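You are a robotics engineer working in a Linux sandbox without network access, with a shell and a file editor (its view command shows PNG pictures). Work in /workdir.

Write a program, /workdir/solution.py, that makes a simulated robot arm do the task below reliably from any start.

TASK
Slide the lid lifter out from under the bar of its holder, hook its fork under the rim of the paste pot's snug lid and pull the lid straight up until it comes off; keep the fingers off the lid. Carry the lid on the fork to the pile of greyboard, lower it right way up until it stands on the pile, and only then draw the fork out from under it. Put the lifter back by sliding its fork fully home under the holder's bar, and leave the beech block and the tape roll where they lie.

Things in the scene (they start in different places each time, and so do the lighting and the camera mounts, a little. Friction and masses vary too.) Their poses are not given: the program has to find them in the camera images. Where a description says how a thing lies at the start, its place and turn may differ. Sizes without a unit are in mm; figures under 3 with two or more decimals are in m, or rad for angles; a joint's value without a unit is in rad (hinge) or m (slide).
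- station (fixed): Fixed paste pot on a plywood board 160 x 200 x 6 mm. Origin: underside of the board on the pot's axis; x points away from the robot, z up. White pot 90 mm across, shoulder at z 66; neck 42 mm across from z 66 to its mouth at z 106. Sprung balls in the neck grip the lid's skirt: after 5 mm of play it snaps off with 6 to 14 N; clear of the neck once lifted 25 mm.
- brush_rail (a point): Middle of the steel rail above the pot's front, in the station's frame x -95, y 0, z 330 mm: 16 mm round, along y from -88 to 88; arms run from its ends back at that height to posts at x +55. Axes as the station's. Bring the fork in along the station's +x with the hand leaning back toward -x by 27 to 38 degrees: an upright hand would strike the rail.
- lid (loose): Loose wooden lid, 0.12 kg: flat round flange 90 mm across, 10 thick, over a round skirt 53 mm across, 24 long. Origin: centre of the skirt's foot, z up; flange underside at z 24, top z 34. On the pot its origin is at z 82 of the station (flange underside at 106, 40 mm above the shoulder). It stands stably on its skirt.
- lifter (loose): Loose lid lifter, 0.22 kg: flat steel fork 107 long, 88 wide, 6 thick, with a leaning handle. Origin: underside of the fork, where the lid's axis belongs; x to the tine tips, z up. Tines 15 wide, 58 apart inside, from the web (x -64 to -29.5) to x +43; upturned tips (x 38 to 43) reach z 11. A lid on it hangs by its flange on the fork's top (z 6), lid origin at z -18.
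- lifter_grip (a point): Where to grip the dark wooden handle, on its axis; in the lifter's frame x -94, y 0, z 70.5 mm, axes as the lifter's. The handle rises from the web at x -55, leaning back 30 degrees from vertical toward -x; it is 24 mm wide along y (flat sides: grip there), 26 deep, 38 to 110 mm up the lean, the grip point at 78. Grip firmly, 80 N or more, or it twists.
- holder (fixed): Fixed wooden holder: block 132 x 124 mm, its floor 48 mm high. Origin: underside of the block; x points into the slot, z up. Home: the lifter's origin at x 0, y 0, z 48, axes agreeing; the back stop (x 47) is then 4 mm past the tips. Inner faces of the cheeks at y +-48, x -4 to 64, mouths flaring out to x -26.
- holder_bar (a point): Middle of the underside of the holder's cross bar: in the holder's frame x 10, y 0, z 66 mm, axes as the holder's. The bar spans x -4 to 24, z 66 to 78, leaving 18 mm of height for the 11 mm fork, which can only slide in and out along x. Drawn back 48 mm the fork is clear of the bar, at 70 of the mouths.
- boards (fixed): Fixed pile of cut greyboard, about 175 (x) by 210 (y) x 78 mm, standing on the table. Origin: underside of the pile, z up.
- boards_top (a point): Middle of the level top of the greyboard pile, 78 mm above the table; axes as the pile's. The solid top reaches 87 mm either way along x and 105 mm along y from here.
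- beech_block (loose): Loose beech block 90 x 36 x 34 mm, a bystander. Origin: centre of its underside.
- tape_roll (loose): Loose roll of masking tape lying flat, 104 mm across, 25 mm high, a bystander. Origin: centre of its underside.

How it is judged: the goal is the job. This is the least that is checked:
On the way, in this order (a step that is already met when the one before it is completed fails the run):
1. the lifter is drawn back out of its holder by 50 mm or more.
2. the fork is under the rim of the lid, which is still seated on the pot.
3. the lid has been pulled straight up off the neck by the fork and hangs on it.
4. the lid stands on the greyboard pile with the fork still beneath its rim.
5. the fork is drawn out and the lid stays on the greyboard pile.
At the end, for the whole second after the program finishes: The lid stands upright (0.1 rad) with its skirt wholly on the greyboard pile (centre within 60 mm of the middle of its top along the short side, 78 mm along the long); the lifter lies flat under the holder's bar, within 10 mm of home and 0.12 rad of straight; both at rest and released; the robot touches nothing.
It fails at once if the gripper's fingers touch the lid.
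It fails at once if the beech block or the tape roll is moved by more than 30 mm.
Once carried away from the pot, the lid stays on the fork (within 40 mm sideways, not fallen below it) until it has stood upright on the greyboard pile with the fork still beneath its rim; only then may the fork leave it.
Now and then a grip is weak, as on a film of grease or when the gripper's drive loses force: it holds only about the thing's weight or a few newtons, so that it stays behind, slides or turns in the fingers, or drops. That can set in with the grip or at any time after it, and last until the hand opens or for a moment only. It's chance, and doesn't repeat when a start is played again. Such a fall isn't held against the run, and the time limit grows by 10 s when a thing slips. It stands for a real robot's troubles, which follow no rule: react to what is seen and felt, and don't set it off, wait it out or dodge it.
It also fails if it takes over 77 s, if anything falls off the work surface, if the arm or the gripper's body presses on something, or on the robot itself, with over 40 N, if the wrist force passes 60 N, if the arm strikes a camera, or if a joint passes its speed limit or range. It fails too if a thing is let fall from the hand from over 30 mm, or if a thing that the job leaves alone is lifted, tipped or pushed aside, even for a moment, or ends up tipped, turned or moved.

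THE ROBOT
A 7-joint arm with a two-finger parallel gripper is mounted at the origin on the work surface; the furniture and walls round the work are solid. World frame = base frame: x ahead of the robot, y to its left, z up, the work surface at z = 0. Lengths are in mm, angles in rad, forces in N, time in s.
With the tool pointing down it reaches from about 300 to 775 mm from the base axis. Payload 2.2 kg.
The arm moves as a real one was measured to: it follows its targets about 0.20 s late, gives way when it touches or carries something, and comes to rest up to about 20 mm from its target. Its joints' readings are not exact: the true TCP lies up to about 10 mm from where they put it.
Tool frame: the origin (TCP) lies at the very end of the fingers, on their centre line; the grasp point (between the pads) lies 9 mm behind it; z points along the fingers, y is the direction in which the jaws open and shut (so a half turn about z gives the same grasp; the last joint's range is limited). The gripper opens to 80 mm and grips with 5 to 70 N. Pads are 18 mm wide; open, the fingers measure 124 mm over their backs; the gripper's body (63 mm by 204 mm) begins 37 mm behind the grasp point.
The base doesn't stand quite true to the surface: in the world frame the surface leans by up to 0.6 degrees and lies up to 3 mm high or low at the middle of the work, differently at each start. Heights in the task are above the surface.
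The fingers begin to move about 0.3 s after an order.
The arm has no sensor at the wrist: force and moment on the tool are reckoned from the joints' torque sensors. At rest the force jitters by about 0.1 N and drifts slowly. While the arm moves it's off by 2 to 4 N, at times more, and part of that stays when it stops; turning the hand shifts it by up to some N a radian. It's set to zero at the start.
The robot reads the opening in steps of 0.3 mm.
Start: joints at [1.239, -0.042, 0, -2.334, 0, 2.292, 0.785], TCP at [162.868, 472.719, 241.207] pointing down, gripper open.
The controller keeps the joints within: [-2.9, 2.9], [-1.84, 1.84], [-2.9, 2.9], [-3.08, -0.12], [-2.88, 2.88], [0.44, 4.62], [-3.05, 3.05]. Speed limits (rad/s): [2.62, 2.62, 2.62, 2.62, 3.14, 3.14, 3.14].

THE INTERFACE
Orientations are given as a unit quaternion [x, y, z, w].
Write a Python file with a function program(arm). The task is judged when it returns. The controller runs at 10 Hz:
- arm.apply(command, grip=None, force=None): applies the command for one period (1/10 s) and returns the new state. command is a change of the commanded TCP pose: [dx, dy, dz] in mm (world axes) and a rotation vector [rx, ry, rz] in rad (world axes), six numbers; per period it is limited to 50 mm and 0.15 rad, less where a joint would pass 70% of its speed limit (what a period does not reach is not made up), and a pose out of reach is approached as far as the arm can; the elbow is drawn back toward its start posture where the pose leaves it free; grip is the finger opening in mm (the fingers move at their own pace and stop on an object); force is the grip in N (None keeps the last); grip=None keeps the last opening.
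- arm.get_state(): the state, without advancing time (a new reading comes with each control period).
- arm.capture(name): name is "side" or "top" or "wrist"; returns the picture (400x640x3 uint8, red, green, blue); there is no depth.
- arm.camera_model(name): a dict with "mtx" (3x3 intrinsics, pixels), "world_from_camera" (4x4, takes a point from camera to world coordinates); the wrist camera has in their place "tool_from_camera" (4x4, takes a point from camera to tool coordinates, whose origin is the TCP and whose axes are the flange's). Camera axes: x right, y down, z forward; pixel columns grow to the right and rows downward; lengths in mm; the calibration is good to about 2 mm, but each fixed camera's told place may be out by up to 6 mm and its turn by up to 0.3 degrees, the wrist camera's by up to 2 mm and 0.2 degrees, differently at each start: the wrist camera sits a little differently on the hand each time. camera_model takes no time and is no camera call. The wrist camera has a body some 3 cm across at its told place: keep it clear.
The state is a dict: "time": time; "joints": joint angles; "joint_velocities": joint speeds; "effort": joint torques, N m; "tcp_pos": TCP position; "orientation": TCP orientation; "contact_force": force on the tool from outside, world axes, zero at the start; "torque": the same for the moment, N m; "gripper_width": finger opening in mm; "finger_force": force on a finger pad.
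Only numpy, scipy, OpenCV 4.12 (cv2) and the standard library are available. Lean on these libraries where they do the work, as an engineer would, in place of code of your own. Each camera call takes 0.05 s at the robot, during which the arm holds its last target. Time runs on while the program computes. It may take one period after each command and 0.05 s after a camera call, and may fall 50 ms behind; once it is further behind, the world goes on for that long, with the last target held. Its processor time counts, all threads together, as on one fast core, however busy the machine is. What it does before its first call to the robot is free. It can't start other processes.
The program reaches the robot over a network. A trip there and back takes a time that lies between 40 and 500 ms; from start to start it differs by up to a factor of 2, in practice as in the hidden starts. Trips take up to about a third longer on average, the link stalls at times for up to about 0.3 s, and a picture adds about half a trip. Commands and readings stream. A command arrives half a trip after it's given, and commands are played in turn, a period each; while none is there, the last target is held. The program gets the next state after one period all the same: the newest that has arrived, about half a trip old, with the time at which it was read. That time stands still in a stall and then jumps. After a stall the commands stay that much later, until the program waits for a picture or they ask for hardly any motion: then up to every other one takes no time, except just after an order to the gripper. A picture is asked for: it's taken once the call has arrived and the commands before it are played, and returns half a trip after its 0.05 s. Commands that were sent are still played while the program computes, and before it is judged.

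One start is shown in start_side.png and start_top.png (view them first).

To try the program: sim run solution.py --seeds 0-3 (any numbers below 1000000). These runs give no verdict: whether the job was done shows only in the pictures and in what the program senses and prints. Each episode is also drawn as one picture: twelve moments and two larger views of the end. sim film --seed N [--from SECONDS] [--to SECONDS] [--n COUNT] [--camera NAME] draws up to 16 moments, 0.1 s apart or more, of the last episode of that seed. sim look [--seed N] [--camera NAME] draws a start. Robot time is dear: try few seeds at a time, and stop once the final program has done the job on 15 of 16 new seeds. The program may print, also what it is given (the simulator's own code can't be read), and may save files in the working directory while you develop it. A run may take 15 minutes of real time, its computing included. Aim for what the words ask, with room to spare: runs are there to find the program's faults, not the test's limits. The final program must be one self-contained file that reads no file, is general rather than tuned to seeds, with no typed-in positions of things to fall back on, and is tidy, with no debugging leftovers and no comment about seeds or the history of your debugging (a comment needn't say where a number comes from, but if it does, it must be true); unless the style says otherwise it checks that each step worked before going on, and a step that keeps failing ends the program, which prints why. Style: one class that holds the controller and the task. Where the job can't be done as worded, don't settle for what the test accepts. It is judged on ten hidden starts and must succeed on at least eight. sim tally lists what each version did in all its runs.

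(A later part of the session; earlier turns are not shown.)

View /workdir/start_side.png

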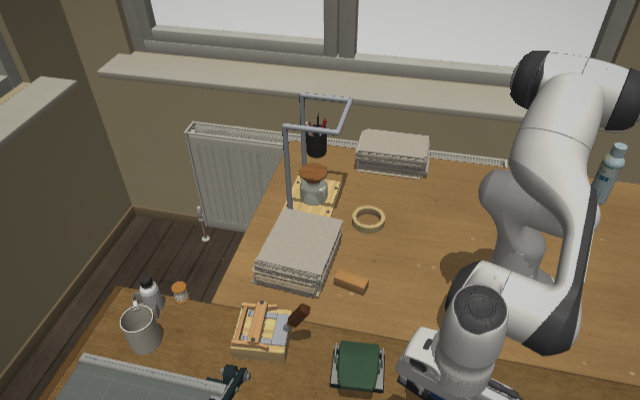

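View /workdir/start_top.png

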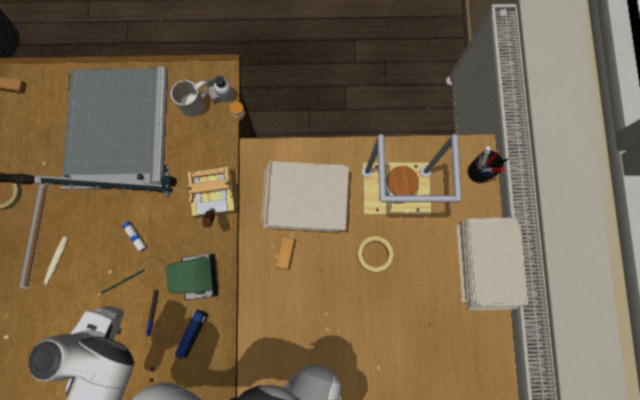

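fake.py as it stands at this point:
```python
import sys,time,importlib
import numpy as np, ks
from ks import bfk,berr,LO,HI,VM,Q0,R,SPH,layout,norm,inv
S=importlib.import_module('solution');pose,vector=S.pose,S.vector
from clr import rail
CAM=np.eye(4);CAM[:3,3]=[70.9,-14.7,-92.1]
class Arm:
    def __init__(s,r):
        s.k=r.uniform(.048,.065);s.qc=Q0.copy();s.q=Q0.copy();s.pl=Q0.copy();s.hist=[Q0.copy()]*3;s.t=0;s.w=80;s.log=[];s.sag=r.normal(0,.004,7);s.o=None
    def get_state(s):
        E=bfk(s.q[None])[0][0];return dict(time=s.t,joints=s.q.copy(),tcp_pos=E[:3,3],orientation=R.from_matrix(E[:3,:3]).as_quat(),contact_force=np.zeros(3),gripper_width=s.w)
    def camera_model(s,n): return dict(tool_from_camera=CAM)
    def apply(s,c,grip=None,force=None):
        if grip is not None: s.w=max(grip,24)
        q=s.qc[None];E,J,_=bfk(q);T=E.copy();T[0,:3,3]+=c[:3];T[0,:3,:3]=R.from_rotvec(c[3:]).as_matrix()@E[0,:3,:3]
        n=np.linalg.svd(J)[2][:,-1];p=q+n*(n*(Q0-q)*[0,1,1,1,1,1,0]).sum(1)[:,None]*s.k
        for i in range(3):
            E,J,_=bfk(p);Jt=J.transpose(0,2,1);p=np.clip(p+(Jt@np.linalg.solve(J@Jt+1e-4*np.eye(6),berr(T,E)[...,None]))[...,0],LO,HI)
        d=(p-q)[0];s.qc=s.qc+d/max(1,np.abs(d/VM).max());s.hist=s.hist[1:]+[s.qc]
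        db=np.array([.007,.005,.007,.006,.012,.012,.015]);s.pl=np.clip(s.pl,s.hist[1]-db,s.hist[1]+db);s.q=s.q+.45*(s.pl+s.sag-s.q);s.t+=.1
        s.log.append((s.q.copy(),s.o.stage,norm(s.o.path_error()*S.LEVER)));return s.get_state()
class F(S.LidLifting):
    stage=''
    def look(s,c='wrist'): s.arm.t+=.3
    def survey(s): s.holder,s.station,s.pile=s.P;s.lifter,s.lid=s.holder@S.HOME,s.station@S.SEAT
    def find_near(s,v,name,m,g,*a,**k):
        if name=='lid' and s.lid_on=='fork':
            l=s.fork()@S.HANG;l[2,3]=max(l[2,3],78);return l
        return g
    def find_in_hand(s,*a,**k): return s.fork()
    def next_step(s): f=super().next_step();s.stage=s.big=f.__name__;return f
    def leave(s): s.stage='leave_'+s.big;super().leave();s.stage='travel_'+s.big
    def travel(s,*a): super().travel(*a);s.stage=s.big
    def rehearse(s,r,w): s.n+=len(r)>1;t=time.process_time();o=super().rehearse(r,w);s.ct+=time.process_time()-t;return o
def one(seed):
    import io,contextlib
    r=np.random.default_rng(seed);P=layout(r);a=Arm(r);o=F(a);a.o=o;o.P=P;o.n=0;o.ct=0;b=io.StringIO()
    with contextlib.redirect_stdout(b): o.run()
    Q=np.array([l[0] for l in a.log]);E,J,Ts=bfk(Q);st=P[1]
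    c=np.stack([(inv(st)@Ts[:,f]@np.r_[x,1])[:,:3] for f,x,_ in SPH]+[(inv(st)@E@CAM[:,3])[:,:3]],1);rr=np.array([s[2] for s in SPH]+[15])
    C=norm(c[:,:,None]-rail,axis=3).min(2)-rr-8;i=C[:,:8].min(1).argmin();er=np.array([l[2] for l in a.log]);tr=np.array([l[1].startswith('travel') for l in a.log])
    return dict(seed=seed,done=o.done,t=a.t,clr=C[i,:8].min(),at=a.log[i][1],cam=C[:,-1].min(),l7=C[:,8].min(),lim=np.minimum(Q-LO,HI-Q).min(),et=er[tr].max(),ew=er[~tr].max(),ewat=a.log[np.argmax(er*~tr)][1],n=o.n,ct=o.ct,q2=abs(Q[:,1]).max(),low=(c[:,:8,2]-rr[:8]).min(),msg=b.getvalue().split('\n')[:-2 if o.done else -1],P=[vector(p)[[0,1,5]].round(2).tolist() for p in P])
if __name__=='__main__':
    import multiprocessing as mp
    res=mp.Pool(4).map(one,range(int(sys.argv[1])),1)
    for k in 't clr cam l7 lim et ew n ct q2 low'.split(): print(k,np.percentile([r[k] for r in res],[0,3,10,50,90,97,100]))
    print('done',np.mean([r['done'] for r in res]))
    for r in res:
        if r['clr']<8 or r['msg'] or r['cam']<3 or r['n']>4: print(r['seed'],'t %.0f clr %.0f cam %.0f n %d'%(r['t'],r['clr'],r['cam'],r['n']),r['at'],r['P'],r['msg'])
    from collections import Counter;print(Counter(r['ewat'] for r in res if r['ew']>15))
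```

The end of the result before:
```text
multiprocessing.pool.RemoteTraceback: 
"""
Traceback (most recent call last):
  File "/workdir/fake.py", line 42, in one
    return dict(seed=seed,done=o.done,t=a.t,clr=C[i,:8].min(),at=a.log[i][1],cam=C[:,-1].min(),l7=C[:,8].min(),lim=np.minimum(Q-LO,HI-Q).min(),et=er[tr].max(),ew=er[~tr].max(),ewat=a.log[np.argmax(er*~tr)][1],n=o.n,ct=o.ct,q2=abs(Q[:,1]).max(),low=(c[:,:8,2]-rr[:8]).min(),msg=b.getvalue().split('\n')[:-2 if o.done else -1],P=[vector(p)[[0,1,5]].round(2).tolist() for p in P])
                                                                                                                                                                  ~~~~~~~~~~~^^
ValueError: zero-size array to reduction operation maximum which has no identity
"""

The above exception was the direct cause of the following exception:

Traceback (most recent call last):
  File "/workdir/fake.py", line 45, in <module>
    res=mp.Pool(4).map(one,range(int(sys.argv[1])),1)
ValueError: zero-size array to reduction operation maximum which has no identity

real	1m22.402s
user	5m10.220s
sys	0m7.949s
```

```bash
cd /workdir; sed -i 's/ew=er\[~tr\].max()/ew=(er*~tr).max()/' fake.py; export OMP_NUM_THREADS=1 OPENBLAS_NUM_THREADS=1; time python3 fake.py 120
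```

```text
t [12.1  20.46 41.01 46.95 49.94 51.37 61.2 ]
clr [ -6.98  16.27  30.18  35.78  38.08  94.66 193.29]
cam [ -1.98   3.65   4.53   6.61  11.14  65.76 100.55]
l7 [  7.56   8.72  10.83  12.88  14.65 117.44 153.13]
lim [0.   0.   0.03 0.15 0.2  0.24 0.36]
et [  7.61   9.2   10.06  14.16  29.84  40.33 149.44]
ew [  0.     5.94   6.32   8.21  15.2   20.91 161.34]
n [ 3.   4.   4.   4.   5.5 10.  13. ]
ct [0.31 0.54 0.55 0.57 0.8  1.49 1.71]
q2 [0.4  0.49 0.54 0.63 0.81 0.96 1.54]
low [194.1  195.73 196.81 214.29 236.17 248.12 349.77]
done 0.8833333333333333
3 t 48 clr 37 cam 2 n 4 take_lid [[626.34, -279.49, -0.04], [594.09, -40.19, -0.06], [597.78, 182.24, 0.12]] []
6 t 48 clr -7 cam 4 n 4 take_lid [[664.0, 214.63, 0.07], [638.95, -47.56, -0.09], [639.39, -289.42, -0.2]] []
9 t 21 clr 48 cam 67 n 10 pick_up [[653.83, -20.64, 0.22], [587.13, -251.13, -0.03], [642.29, 207.29, 0.22]] ['take_lid: no posture was found that keeps the wrist off the rail; trying again.', 'take_lid: no posture was found that keeps the wrist off the rail; trying again.', 'Gave up at take_lid: no posture was found that keeps the wrist off the rail.']
14 t 22 clr 92 cam 69 n 10 pick_up [[645.99, -9.18, 0.11], [622.37, -243.29, 0.04], [636.31, 216.92, 0.03]] ['take_lid: no posture was found that keeps the wrist off the rail; trying again.', 'take_lid: no posture was found that keeps the wrist off the rail; trying again.', 'Gave up at take_lid: no posture was found that keeps the wrist off the rail.']
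20 t 21 clr 110 cam 58 n 10 travel_take_lid [[663.9, 223.19, 0.1], [620.9, -81.76, 0.07], [606.64, -315.6, -0.1]] ['take_lid: no posture was found that keeps the wrist off the rail; trying again.', 'take_lid: no posture was found that keeps the wrist off the rail; trying again.', 'Gave up at take_lid: no posture was found that keeps the wrist off the rail.']
23 t 38 clr 37 cam 9 n 5 take_lid [[642.33, -314.2, -0.02], [601.14, -75.21, -0.15], [637.27, 253.39, 0.18]] ['stand_lid: the arm does not follow its path; trying again.', 'stand_lid: the arm does not follow its path; trying again.', 'Gave up at stand_lid: the arm does not follow its path.']
35 t 22 clr 54 cam 65 n 10 pick_up [[598.02, -281.94, 0.25], [657.35, -89.9, 0.16], [657.67, 182.58, 0.16]] ['take_lid: no posture was found that keeps the wrist off the rail; trying again.', 'take_lid: no posture was found that keeps the wrist off the rail; trying again.', 'Gave up at take_lid: no posture was found that keeps the wrist off the rail.']
36 t 20 clr 56 cam 54 n 10 pick_up [[639.64, 221.77, 0.01], [627.83, 12.79, 0.2], [604.68, -286.68, -0.19]] ['take_lid: no posture was found that keeps the wrist off the rail; trying again.', 'take_lid: no posture was found that keeps the wrist off the rail; trying again.', 'Gave up at take_lid: no posture was found that keeps the wrist off the rail.']
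42 t 55 clr 20 cam 7 n 13 pick_up [[620.47, -282.21, -0.14], [636.51, -75.27, 0.17], [614.66, 272.19, 0.22]] ['stow_lifter: no posture was found that keeps the wrist off the rail; trying again.', 'stow_lifter: no posture was found that keeps the wrist off the rail; trying again.', 'Gave up at stow_lifter: no posture was found that keeps the wrist off the rail.']
43 t 51 clr 37 cam 6 n 4 take_lid [[585.33, -234.25, -0.1], [656.35, 224.6, -0.12], [607.28, -38.13, -0.04]] ['stow_lifter: the arm does not follow its path; trying again.']
46 t 61 clr 37 cam 7 n 5 take_lid [[625.92, 181.04, 0.13], [655.44, -17.64, -0.0], [648.59, -251.32, -0.23]] ["take_lid: the fork is not under the lid's rim; trying again.", 'take_lid: the arm does not follow its path; trying again.']
49 t 53 clr 35 cam 6 n 12 pick_up [[625.74, -265.75, -0.2], [647.11, -44.93, 0.26], [637.47, 247.12, -0.25]] ['stow_lifter: no posture was found that keeps the wrist off the rail; trying again.', 'stow_lifter: no posture was found that keeps the wrist off the rail; trying again.', 'Gave up at stow_lifter: no posture was found that keeps the wrist off the rail.']
55 t 20 clr 103 cam 55 n 10 travel_take_lid [[624.42, 283.18, 0.13], [641.34, -64.89, 0.23], [590.42, -303.14, -0.0]] ['take_lid: no posture was found that keeps the wrist off the rail; trying again.', 'take_lid: no posture was found that keeps the wrist off the rail; trying again.', 'Gave up at take_lid: no posture was found that keeps the wrist off the rail.']
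59 t 22 clr 78 cam 63 n 10 pick_up [[585.47, -76.55, 0.25], [593.29, -289.14, 0.23], [599.9, 277.39, -0.18]] ['take_lid: no posture was found that keeps the wrist off the rail; trying again.', 'take_lid: no posture was found that keeps the wrist off the rail; trying again.', 'Gave up at take_lid: no posture was found that keeps the wrist off the rail.']
60 t 22 clr 74 cam 68 n 10 pick_up [[610.57, -26.69, 0.09], [586.65, -233.02, 0.04], [664.32, 282.23, -0.06]] ['take_lid: no posture was found that keeps the wrist off the rail; trying again.', 'take_lid: no posture was found that keeps the wrist off the rail; trying again.', 'Gave up at take_lid: no posture was found that keeps the wrist off the rail.']
62 t 19 clr 98 cam 48 n 10 pick_up [[640.46, 267.21, 0.22], [626.09, -0.22, 0.19], [651.14, -297.65, -0.14]] ['take_lid: no posture was found that keeps the wrist off the rail; trying again.', 'take_lid: no posture was found that keeps the wrist off the rail; trying again.', 'Gave up at take_lid: no posture was found that keeps the wrist off the rail.']
67 t 48 clr 37 cam -2 n 4 take_lid [[585.96, -295.71, 0.16], [657.98, -40.4, -0.14], [613.42, 247.74, -0.21]] []
98 t 12 clr 193 cam 101 n 3 travel_pick_up [[616.53, -316.76, -0.18], [588.66, -56.52, -0.11], [612.99, 179.39, -0.11]] ['pick_up: the arm does not follow its path; trying again.', 'pick_up: the arm does not follow its path; trying again.', 'Gave up at pick_up: the arm does not follow its path.']
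100 t 21 clr 23 cam 61 n 10 pick_up [[640.05, -320.92, -0.16], [648.22, -56.78, 0.21], [662.89, 247.55, 0.05]] ['take_lid: no posture was found that keeps the wrist off the rail; trying again.', 'take_lid: no posture was found that keeps the wrist off the rail; trying again.', 'Gave up at take_lid: no posture was found that keeps the wrist off the rail.']
116 t 49 clr 34 cam 7 n 5 take_lid [[625.61, 284.0, 0.05], [610.04, -234.67, 0.0], [609.01, 20.08, 0.02]] ['stow_lifter: the arm does not follow its path; trying again.']
Counter({'leave_stow_lifter': 5, 'leave_stand_lid': 5, 'stow_lifter': 2, 'leave_take_lid': 1})

real	1m24.242s
user	5m13.572s
sys	0m7.261s
```

```bash
cd /workdir; cat > dbg.py <<'E'
from fake import *
class G(F):
    def rehearse(s,r,w):
        d,e=super().rehearse(r,w);i=np.argmin(d+e);print(s.stage,round(s.arm.t,1),'q',s.state['joints'],'best',i,d[i].round(),e[i].round(),'dangers',np.sort(d)[[0,len(d)//4,len(d)//2]].round());return d,e
for seed in map(int,sys.argv[1:]):
    r=np.random.default_rng(seed);P=layout(r);a=Arm(r);o=G(a);a.o=o;o.P=P;o.n=0;o.ct=0;print('SEED',seed,[vector(p)[[0,1,5]] for p in P]);o.run()
    if len(sys.argv)==2:
        for l in a.log[::3]: print(l[1],l[0],round(l[2],1))
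E
export OMP_NUM_THREADS=1 OPENBLAS_NUM_THREADS=1; python3 dbg.py 9 20 42 98 23 6
```

```text
SEED 9 [array([653.83, -20.64,   0.22]), array([ 587.13, -251.13,   -0.03]), array([642.29, 207.29,   0.22])]
travel_pick_up 0 q [ 1.24 -0.04  0.   -2.33  0.    2.29  0.79] best 27 0.0 14.0 dangers [ 0. 10. 20.]
travel_pick_up 5.6 q [ 0.35  0.14 -0.33 -2.47  1.11  2.99 -0.48] best 0 0.0 1.0 dangers [0. 0. 0.]
travel_take_lid 11.4 q [-0.15  0.04  0.15 -2.59  1.33  3.05 -0.73] best 0 69.0 5.0 dangers [69. 69. 69.]
travel_take_lid 13.7 q [-0.3  -0.15 -0.22 -2.72  0.99  2.91 -0.63] best 0 69.0 1.0 dangers [69. 69. 69.]
travel_take_lid 13.7 q [-0.3  -0.15 -0.22 -2.72  0.99  2.91 -0.63] best 0 69.0 2.0 dangers [69. 69. 69.]
travel_take_lid 15.0 q [-0.31 -0.14 -0.21 -2.71  0.99  2.9  -0.63] best 0 69.0 1.0 dangers [69. 69. 69.]
travel_take_lid 15.0 q [-0.31 -0.14 -0.21 -2.71  0.99  2.9  -0.63] best 0 69.0 2.0 dangers [69. 69. 69.]
travel_take_lid 15.9 q [-0.31 -0.14 -0.2  -2.71  1.    2.9  -0.63] best 0 69.0 1.0 dangers [69. 69. 69.]
take_lid: no posture was found that keeps the wrist off the rail; trying again.
travel_take_lid 15.9 q [-0.31 -0.14 -0.2  -2.71  1.    2.9  -0.63] best 0 69.0 2.0 dangers [69. 69. 69.]
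travel_take_lid 16.8 q [-0.32 -0.14 -0.2  -2.71  1.    2.9  -0.64] best 0 69.0 1.0 dangers [69. 69. 69.]
travel_take_lid 16.8 q [-0.32 -0.14 -0.2  -2.71  1.    2.9  -0.64] best 0 69.0 2.0 dangers [69. 69. 69.]
travel_take_lid 17.7 q [-0.32 -0.14 -0.19 -2.71  1.    2.91 -0.64] best 0 69.0 1.0 dangers [69. 69. 69.]
travel_take_lid 17.7 q [-0.32 -0.14 -0.19 -2.71  1.    2.91 -0.64] best 0 69.0 2.0 dangers [69. 69. 69.]
travel_take_lid 18.6 q [-0.32 -0.14 -0.19 -2.71  1.    2.91 -0.64] best 0 69.0 1.0 dangers [69. 69. 69.]
take_lid: no posture was found that keeps the wrist off the rail; trying again.
travel_take_lid 18.6 q [-0.32 -0.14 -0.19 -2.71  1.    2.91 -0.64] best 0 69.0 2.0 dangers [69. 69. 69.]
travel_take_lid 19.5 q [-0.32 -0.14 -0.19 -2.71  1.01  2.91 -0.64] best 0 69.0 1.0 dangers [69. 69. 69.]
travel_take_lid 19.5 q [-0.32 -0.14 -0.19 -2.71  1.01  2.91 -0.64] best 0 69.0 2.0 dangers [69. 69. 69.]
travel_take_lid 20.4 q [-0.33 -0.14 -0.19 -2.71  1.01  2.91 -0.64] best 0 69.0 1.0 dangers [69. 69. 69.]
travel_take_lid 20.4 q [-0.33 -0.14 -0.19 -2.71  1.01  2.91 -0.64] best 0 69.0 2.0 dangers [69. 69. 69.]
travel_take_lid 21.3 q [-0.33 -0.14 -0.19 -2.71  1.01  2.91 -0.64] best 0 69.0 1.0 dangers [69. 69. 69.]
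Gave up at take_lid: no posture was found that keeps the wrist off the rail.
SEED 20 [array([663.9 , 223.19,   0.1 ]), array([620.9 , -81.76,   0.07]), array([ 606.64, -315.6 ,   -0.1 ])]
travel_pick_up 0 q [ 1.24 -0.04  0.   -2.33  0.    2.29  0.79] best 21 0.0 8.0 dangers [0. 0. 0.]
travel_pick_up 3.7 q [ 0.66  0.23 -0.34 -2.4  -0.53  3.06  1.55] best 0 0.0 1.0 dangers [0. 0. 0.]
travel_take_lid 10.3 q [ 1.42  0.21 -0.99 -2.6  -0.1   3.2   1.27] best 8 30.0 22.0 dangers [30. 65. 65.]
travel_take_lid 13.6 q [ 2.49  0.21 -2.56 -2.77  1.23  2.96 -0.51] best 0 65.0 6.0 dangers [65. 65. 65.]
travel_take_lid 13.6 q [ 2.49  0.21 -2.56 -2.77  1.23  2.96 -0.51] best 1 66.0 6.0 dangers [66. 66. 66.]
travel_take_lid 14.5 q [ 2.11  0.32 -2.18 -2.76  1.39  2.82 -0.61] best 0 66.0 4.0 dangers [66. 66. 66.]
travel_take_lid 14.5 q [ 2.11  0.32 -2.18 -2.76  1.39  2.82 -0.61] best 0 66.0 5.0 dangers [66. 66. 66.]
travel_take_lid 15.4 q [ 1.91  0.44 -1.99 -2.75  1.49  2.69 -0.65] best 0 66.0 3.0 dangers [66. 66. 66.]
take_lid: no posture was found that keeps the wrist off the rail; trying again.
travel_take_lid 15.4 q [ 1.91  0.44 -1.99 -2.75  1.49  2.69 -0.65] best 0 66.0 5.0 dangers [66. 66. 66.]
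travel_take_lid 16.3 q [ 1.84  0.52 -1.93 -2.75  1.52  2.6  -0.66] best 0 66.0 3.0 dangers [66. 66. 66.]
travel_take_lid 16.3 q [ 1.84  0.52 -1.93 -2.75  1.52  2.6  -0.66] best 0 66.0 5.0 dangers [66. 66. 66.]
travel_take_lid 17.2 q [ 1.82  0.56 -1.91 -2.75  1.54  2.57 -0.66] best 0 66.0 3.0 dangers [66. 66. 66.]
travel_take_lid 17.2 q [ 1.82  0.56 -1.91 -2.75  1.54  2.57 -0.66] best 0 66.0 5.0 dangers [66. 66. 66.]
travel_take_lid 18.1 q [ 1.81  0.57 -1.9  -2.75  1.55  2.56 -0.66] best 0 66.0 3.0 dangers [66. 66. 66.]
take_lid: no posture was found that keeps the wrist off the rail; trying again.
travel_take_lid 18.1 q [ 1.81  0.57 -1.9  -2.75  1.55  2.56 -0.66] best 0 66.0 5.0 dangers [66. 66. 66.]
travel_take_lid 19.0 q [ 1.81  0.57 -1.89 -2.75  1.55  2.56 -0.66] best 0 66.0 3.0 dangers [66. 66. 66.]
travel_take_lid 19.0 q [ 1.81  0.57 -1.89 -2.75  1.55  2.56 -0.66] best 0 66.0 5.0 dangers [66. 66. 66.]
travel_take_lid 19.9 q [ 1.81  0.57 -1.89 -2.75  1.55  2.56 -0.66] best 0 66.0 3.0 dangers [66. 66. 66.]
travel_take_lid 19.9 q [ 1.81  0.57 -1.89 -2.75  1.55  2.56 -0.66] best 0 66.0 5.0 dangers [66. 66. 66.]
travel_take_lid 20.8 q [ 1.8   0.57 -1.89 -2.75  1.55  2.56 -0.66] best 0 66.0 3.0 dangers [66. 66. 66.]
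Gave up at take_lid: no posture was found that keeps the wrist off the rail.
SEED 42 [array([ 620.47, -282.21,   -0.14]), array([636.51, -75.27,   0.17]), array([614.66, 272.19,   0.22])]
travel_pick_up 0 q [ 1.24 -0.04  0.   -2.33  0.    2.29  0.79] best 22 74.0 16.0 dangers [73. 85. 91.]
travel_pick_up 5.7 q [-0.38  0.19 -0.04 -2.4   0.93  2.98 -0.36] best 0 69.0 2.0 dangers [69. 69. 69.]
travel_pick_up 5.7 q [-0.38  0.19 -0.04 -2.4   0.93  2.98 -0.36] best 46 30.0 10.0 dangers [30. 62. 66.]
travel_pick_up 8.9 q [-0.71  0.18  0.29 -2.42  0.76  3.03 -0.24] best 0 25.0 1.0 dangers [25. 25. 25.]
travel_take_lid 15.5 q [-1.8   0.24  1.25 -2.64  0.23  3.18  0.08] best 0 0.0 9.0 dangers [ 0.  2. 18.]
travel_take_lid 17.7 q [-2.36  0.31  1.95 -2.82 -0.31  3.1   0.47] best 0 0.0 4.0 dangers [0. 0. 0.]
travel_stand_lid 30.4 q [-2.38  0.29  2.06 -2.83  0.09  3.16  0.15] best 33 0.0 11.0 dangers [ 0. 27. 30.]
travel_stand_lid 34.1 q [-1.54 -0.21  2.08 -2.38  0.06  2.95  1.09] best 0 0.0 2.0 dangers [0. 0. 0.]
travel_stow_lifter 41.6 q [-0.8  -0.26  1.52 -2.71  0.34  3.14  0.98] best 17 83.0 12.0 dangers [83. 87. 90.]
travel_stow_lifter 45.3 q [-0.32  0.03 -0.12 -2.55  0.91  2.98 -0.37] best 0 85.0 1.0 dangers [85. 85. 85.]
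travel_stow_lifter 45.3 q [-0.32  0.03 -0.12 -2.55  0.91  2.98 -0.37] best 0 85.0 3.0 dangers [83. 85. 85.]
travel_stow_lifter 46.5 q [-0.36  0.03 -0.08 -2.55  0.96  2.98 -0.44] best 0 85.0 1.0 dangers [85. 85. 85.]
travel_stow_lifter 46.5 q [-0.36  0.03 -0.08 -2.55  0.96  2.98 -0.44] best 0 84.0 3.0 dangers [82. 84. 85.]
travel_stow_lifter 47.7 q [-0.39  0.03 -0.06 -2.55  0.97  2.97 -0.45] best 0 84.0 1.0 dangers [84. 84. 84.]
stow_lifter: no posture was found that keeps the wrist off the rail; trying again.
travel_stow_lifter 47.7 q [-0.39  0.03 -0.06 -2.55  0.97  2.97 -0.45] best 0 84.0 3.0 dangers [83. 84. 85.]
travel_stow_lifter 48.9 q [-0.41  0.03 -0.04 -2.54  0.97  2.97 -0.45] best 0 84.0 1.0 dangers [84. 84. 84.]
travel_stow_lifter 48.9 q [-0.41  0.03 -0.04 -2.54  0.97  2.97 -0.45] best 0 83.0 3.0 dangers [79. 84. 84.]
travel_stow_lifter 50.1 q [-0.42  0.03 -0.03 -2.54  0.97  2.97 -0.45] best 0 83.0 1.0 dangers [83. 83. 83.]
travel_stow_lifter 50.1 q [-0.42  0.03 -0.03 -2.54  0.97  2.97 -0.45] best 0 83.0 3.0 dangers [80. 83. 84.]
travel_stow_lifter 51.3 q [-0.43  0.03 -0.02 -2.54  0.97  2.97 -0.45] best 0 83.0 1.0 dangers [83. 83. 83.]
stow_lifter: no posture was found that keeps the wrist off the rail; trying again.
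travel_stow_lifter 51.3 q [-0.43  0.03 -0.02 -2.54  0.97  2.97 -0.45] best 0 83.0 3.0 dangers [80. 83. 84.]
travel_stow_lifter 52.5 q [-0.44  0.03 -0.01 -2.54  0.97  2.97 -0.45] best 0 83.0 1.0 dangers [83. 83. 83.]
travel_stow_lifter 52.5 q [-0.44  0.03 -0.01 -2.54  0.97  2.97 -0.45] best 0 83.0 3.0 dangers [81. 83. 84.]
travel_stow_lifter 53.7 q [-0.45  0.04 -0.   -2.54  0.97  2.97 -0.45] best 0 83.0 1.0 dangers [83. 83. 83.]
travel_stow_lifter 53.7 q [-0.45  0.04 -0.   -2.54  0.97  2.97 -0.45] best 0 83.0 3.0 dangers [79. 83. 83.]
travel_stow_lifter 54.8 q [-0.45  0.03  0.   -2.54  0.97  2.97 -0.45] best 0 82.0 1.0 dangers [82. 82. 82.]
Gave up at stow_lifter: no posture was found that keeps the wrist off the rail.
SEED 98 [array([ 616.53, -316.76,   -0.18]), array([588.66, -56.52,  -0.11]), array([612.99, 179.39,  -0.11])]
travel_pick_up 0 q [ 1.24 -0.04  0.   -2.33  0.    2.29  0.79] best 12 75.0 23.0 dangers [75. 91. 96.]
pick_up: the arm does not follow its path; trying again.
travel_pick_up 6.1 q [ 0.11 -0.68 -0.2  -3.07 -0.02  2.87  0.49] best 0 30.0 14.0 dangers [30. 90. 98.]
pick_up: the arm does not follow its path; trying again.
travel_pick_up 9.1 q [ 0.09 -0.69 -0.16 -3.07  0.06  2.87  0.44] best 36 30.0 13.0 dangers [30. 89. 99.]
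Gave up at pick_up: the arm does not follow its path.
SEED 23 [array([ 642.33, -314.2 ,   -0.02]), array([601.14, -75.21,  -0.15]), array([637.27, 253.39,   0.18])]
travel_pick_up 0 q [ 1.24 -0.04  0.   -2.33  0.    2.29  0.79] best 12 65.0 21.0 dangers [65. 77. 79.]
travel_pick_up 6.7 q [ 1.7  -0.41 -2.29 -2.32 -0.08  3.    0.18] best 0 0.0 1.0 dangers [0. 0. 0.]
travel_take_lid 12.3 q [ 1.36 -0.43 -2.06 -2.45 -0.32  3.03  0.29] best 31 12.0 12.0 dangers [10. 11. 13.]
travel_take_lid 15.3 q [-0.13 -0.28 -0.01 -2.99 -0.08  3.18  0.85] best 0 12.0 3.0 dangers [12. 12. 12.]
travel_stand_lid 26.7 q [ 1.68  0.33 -2.09 -2.71 -1.72  3.53  2.4 ] best 15 30.0 167.0 dangers [30. 30. 30.]
stand_lid: the arm does not follow its path; trying again.
travel_stand_lid 32.4 q [ 1.46  0.96 -1.46 -1.84 -1.87  4.05  3.03] best 26 30.0 167.0 dangers [30. 30. 30.]
stand_lid: the arm does not follow its path; trying again.
travel_stand_lid 35.4 q [ 1.47  0.96 -1.47 -1.85 -1.87  4.05  3.03] best 15 30.0 166.0 dangers [30. 30. 30.]
Gave up at stand_lid: the arm does not follow its path.
SEED 6 [array([664.  , 214.63,   0.07]), array([638.95, -47.56,  -0.09]), array([ 639.39, -289.42,   -0.2 ])]
travel_pick_up 0 q [ 1.24 -0.04  0.   -2.33  0.    2.29  0.79] best 21 0.0 8.0 dangers [0. 0. 0.]
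travel_pick_up 3.7 q [ 0.67  0.22 -0.36 -2.4  -0.58  3.05  1.62] best 0 0.0 1.0 dangers [0. 0. 0.]
travel_take_lid 10.3 q [ 1.47  0.22 -1.05 -2.61 -0.13  3.2   1.33] best 27 75.0 31.0 dangers [30. 75. 75.]
travel_take_lid 14.1 q [ 2.22  0.24 -2.05 -2.75  1.27  3.07 -0.17] best 0 30.0 165.0 dangers [30. 30. 30.]
travel_stand_lid 26.1 q [ 1.6  -0.31 -1.37 -2.61  1.72  3.56 -0.81] best 8 0.0 7.0 dangers [0. 0. 0.]
travel_stand_lid 29.2 q [ 1.71 -1.15 -1.63 -1.68  1.77  4.17 -1.87] best 0 0.0 1.0 dangers [0. 0. 0.]
travel_stow_lifter 36.5 q [ 1.36 -0.98 -1.6  -2.19  1.74  3.93 -1.66] best 17 15.0 8.0 dangers [15. 15. 15.]
travel_stow_lifter 40.2 q [ 2.64 -0.71 -1.85 -2.17  1.67  4.02 -0.74] best 0 15.0 1.0 dangers [15. 15. 15.]
The lid stands on the pile and the lifter is home.
```

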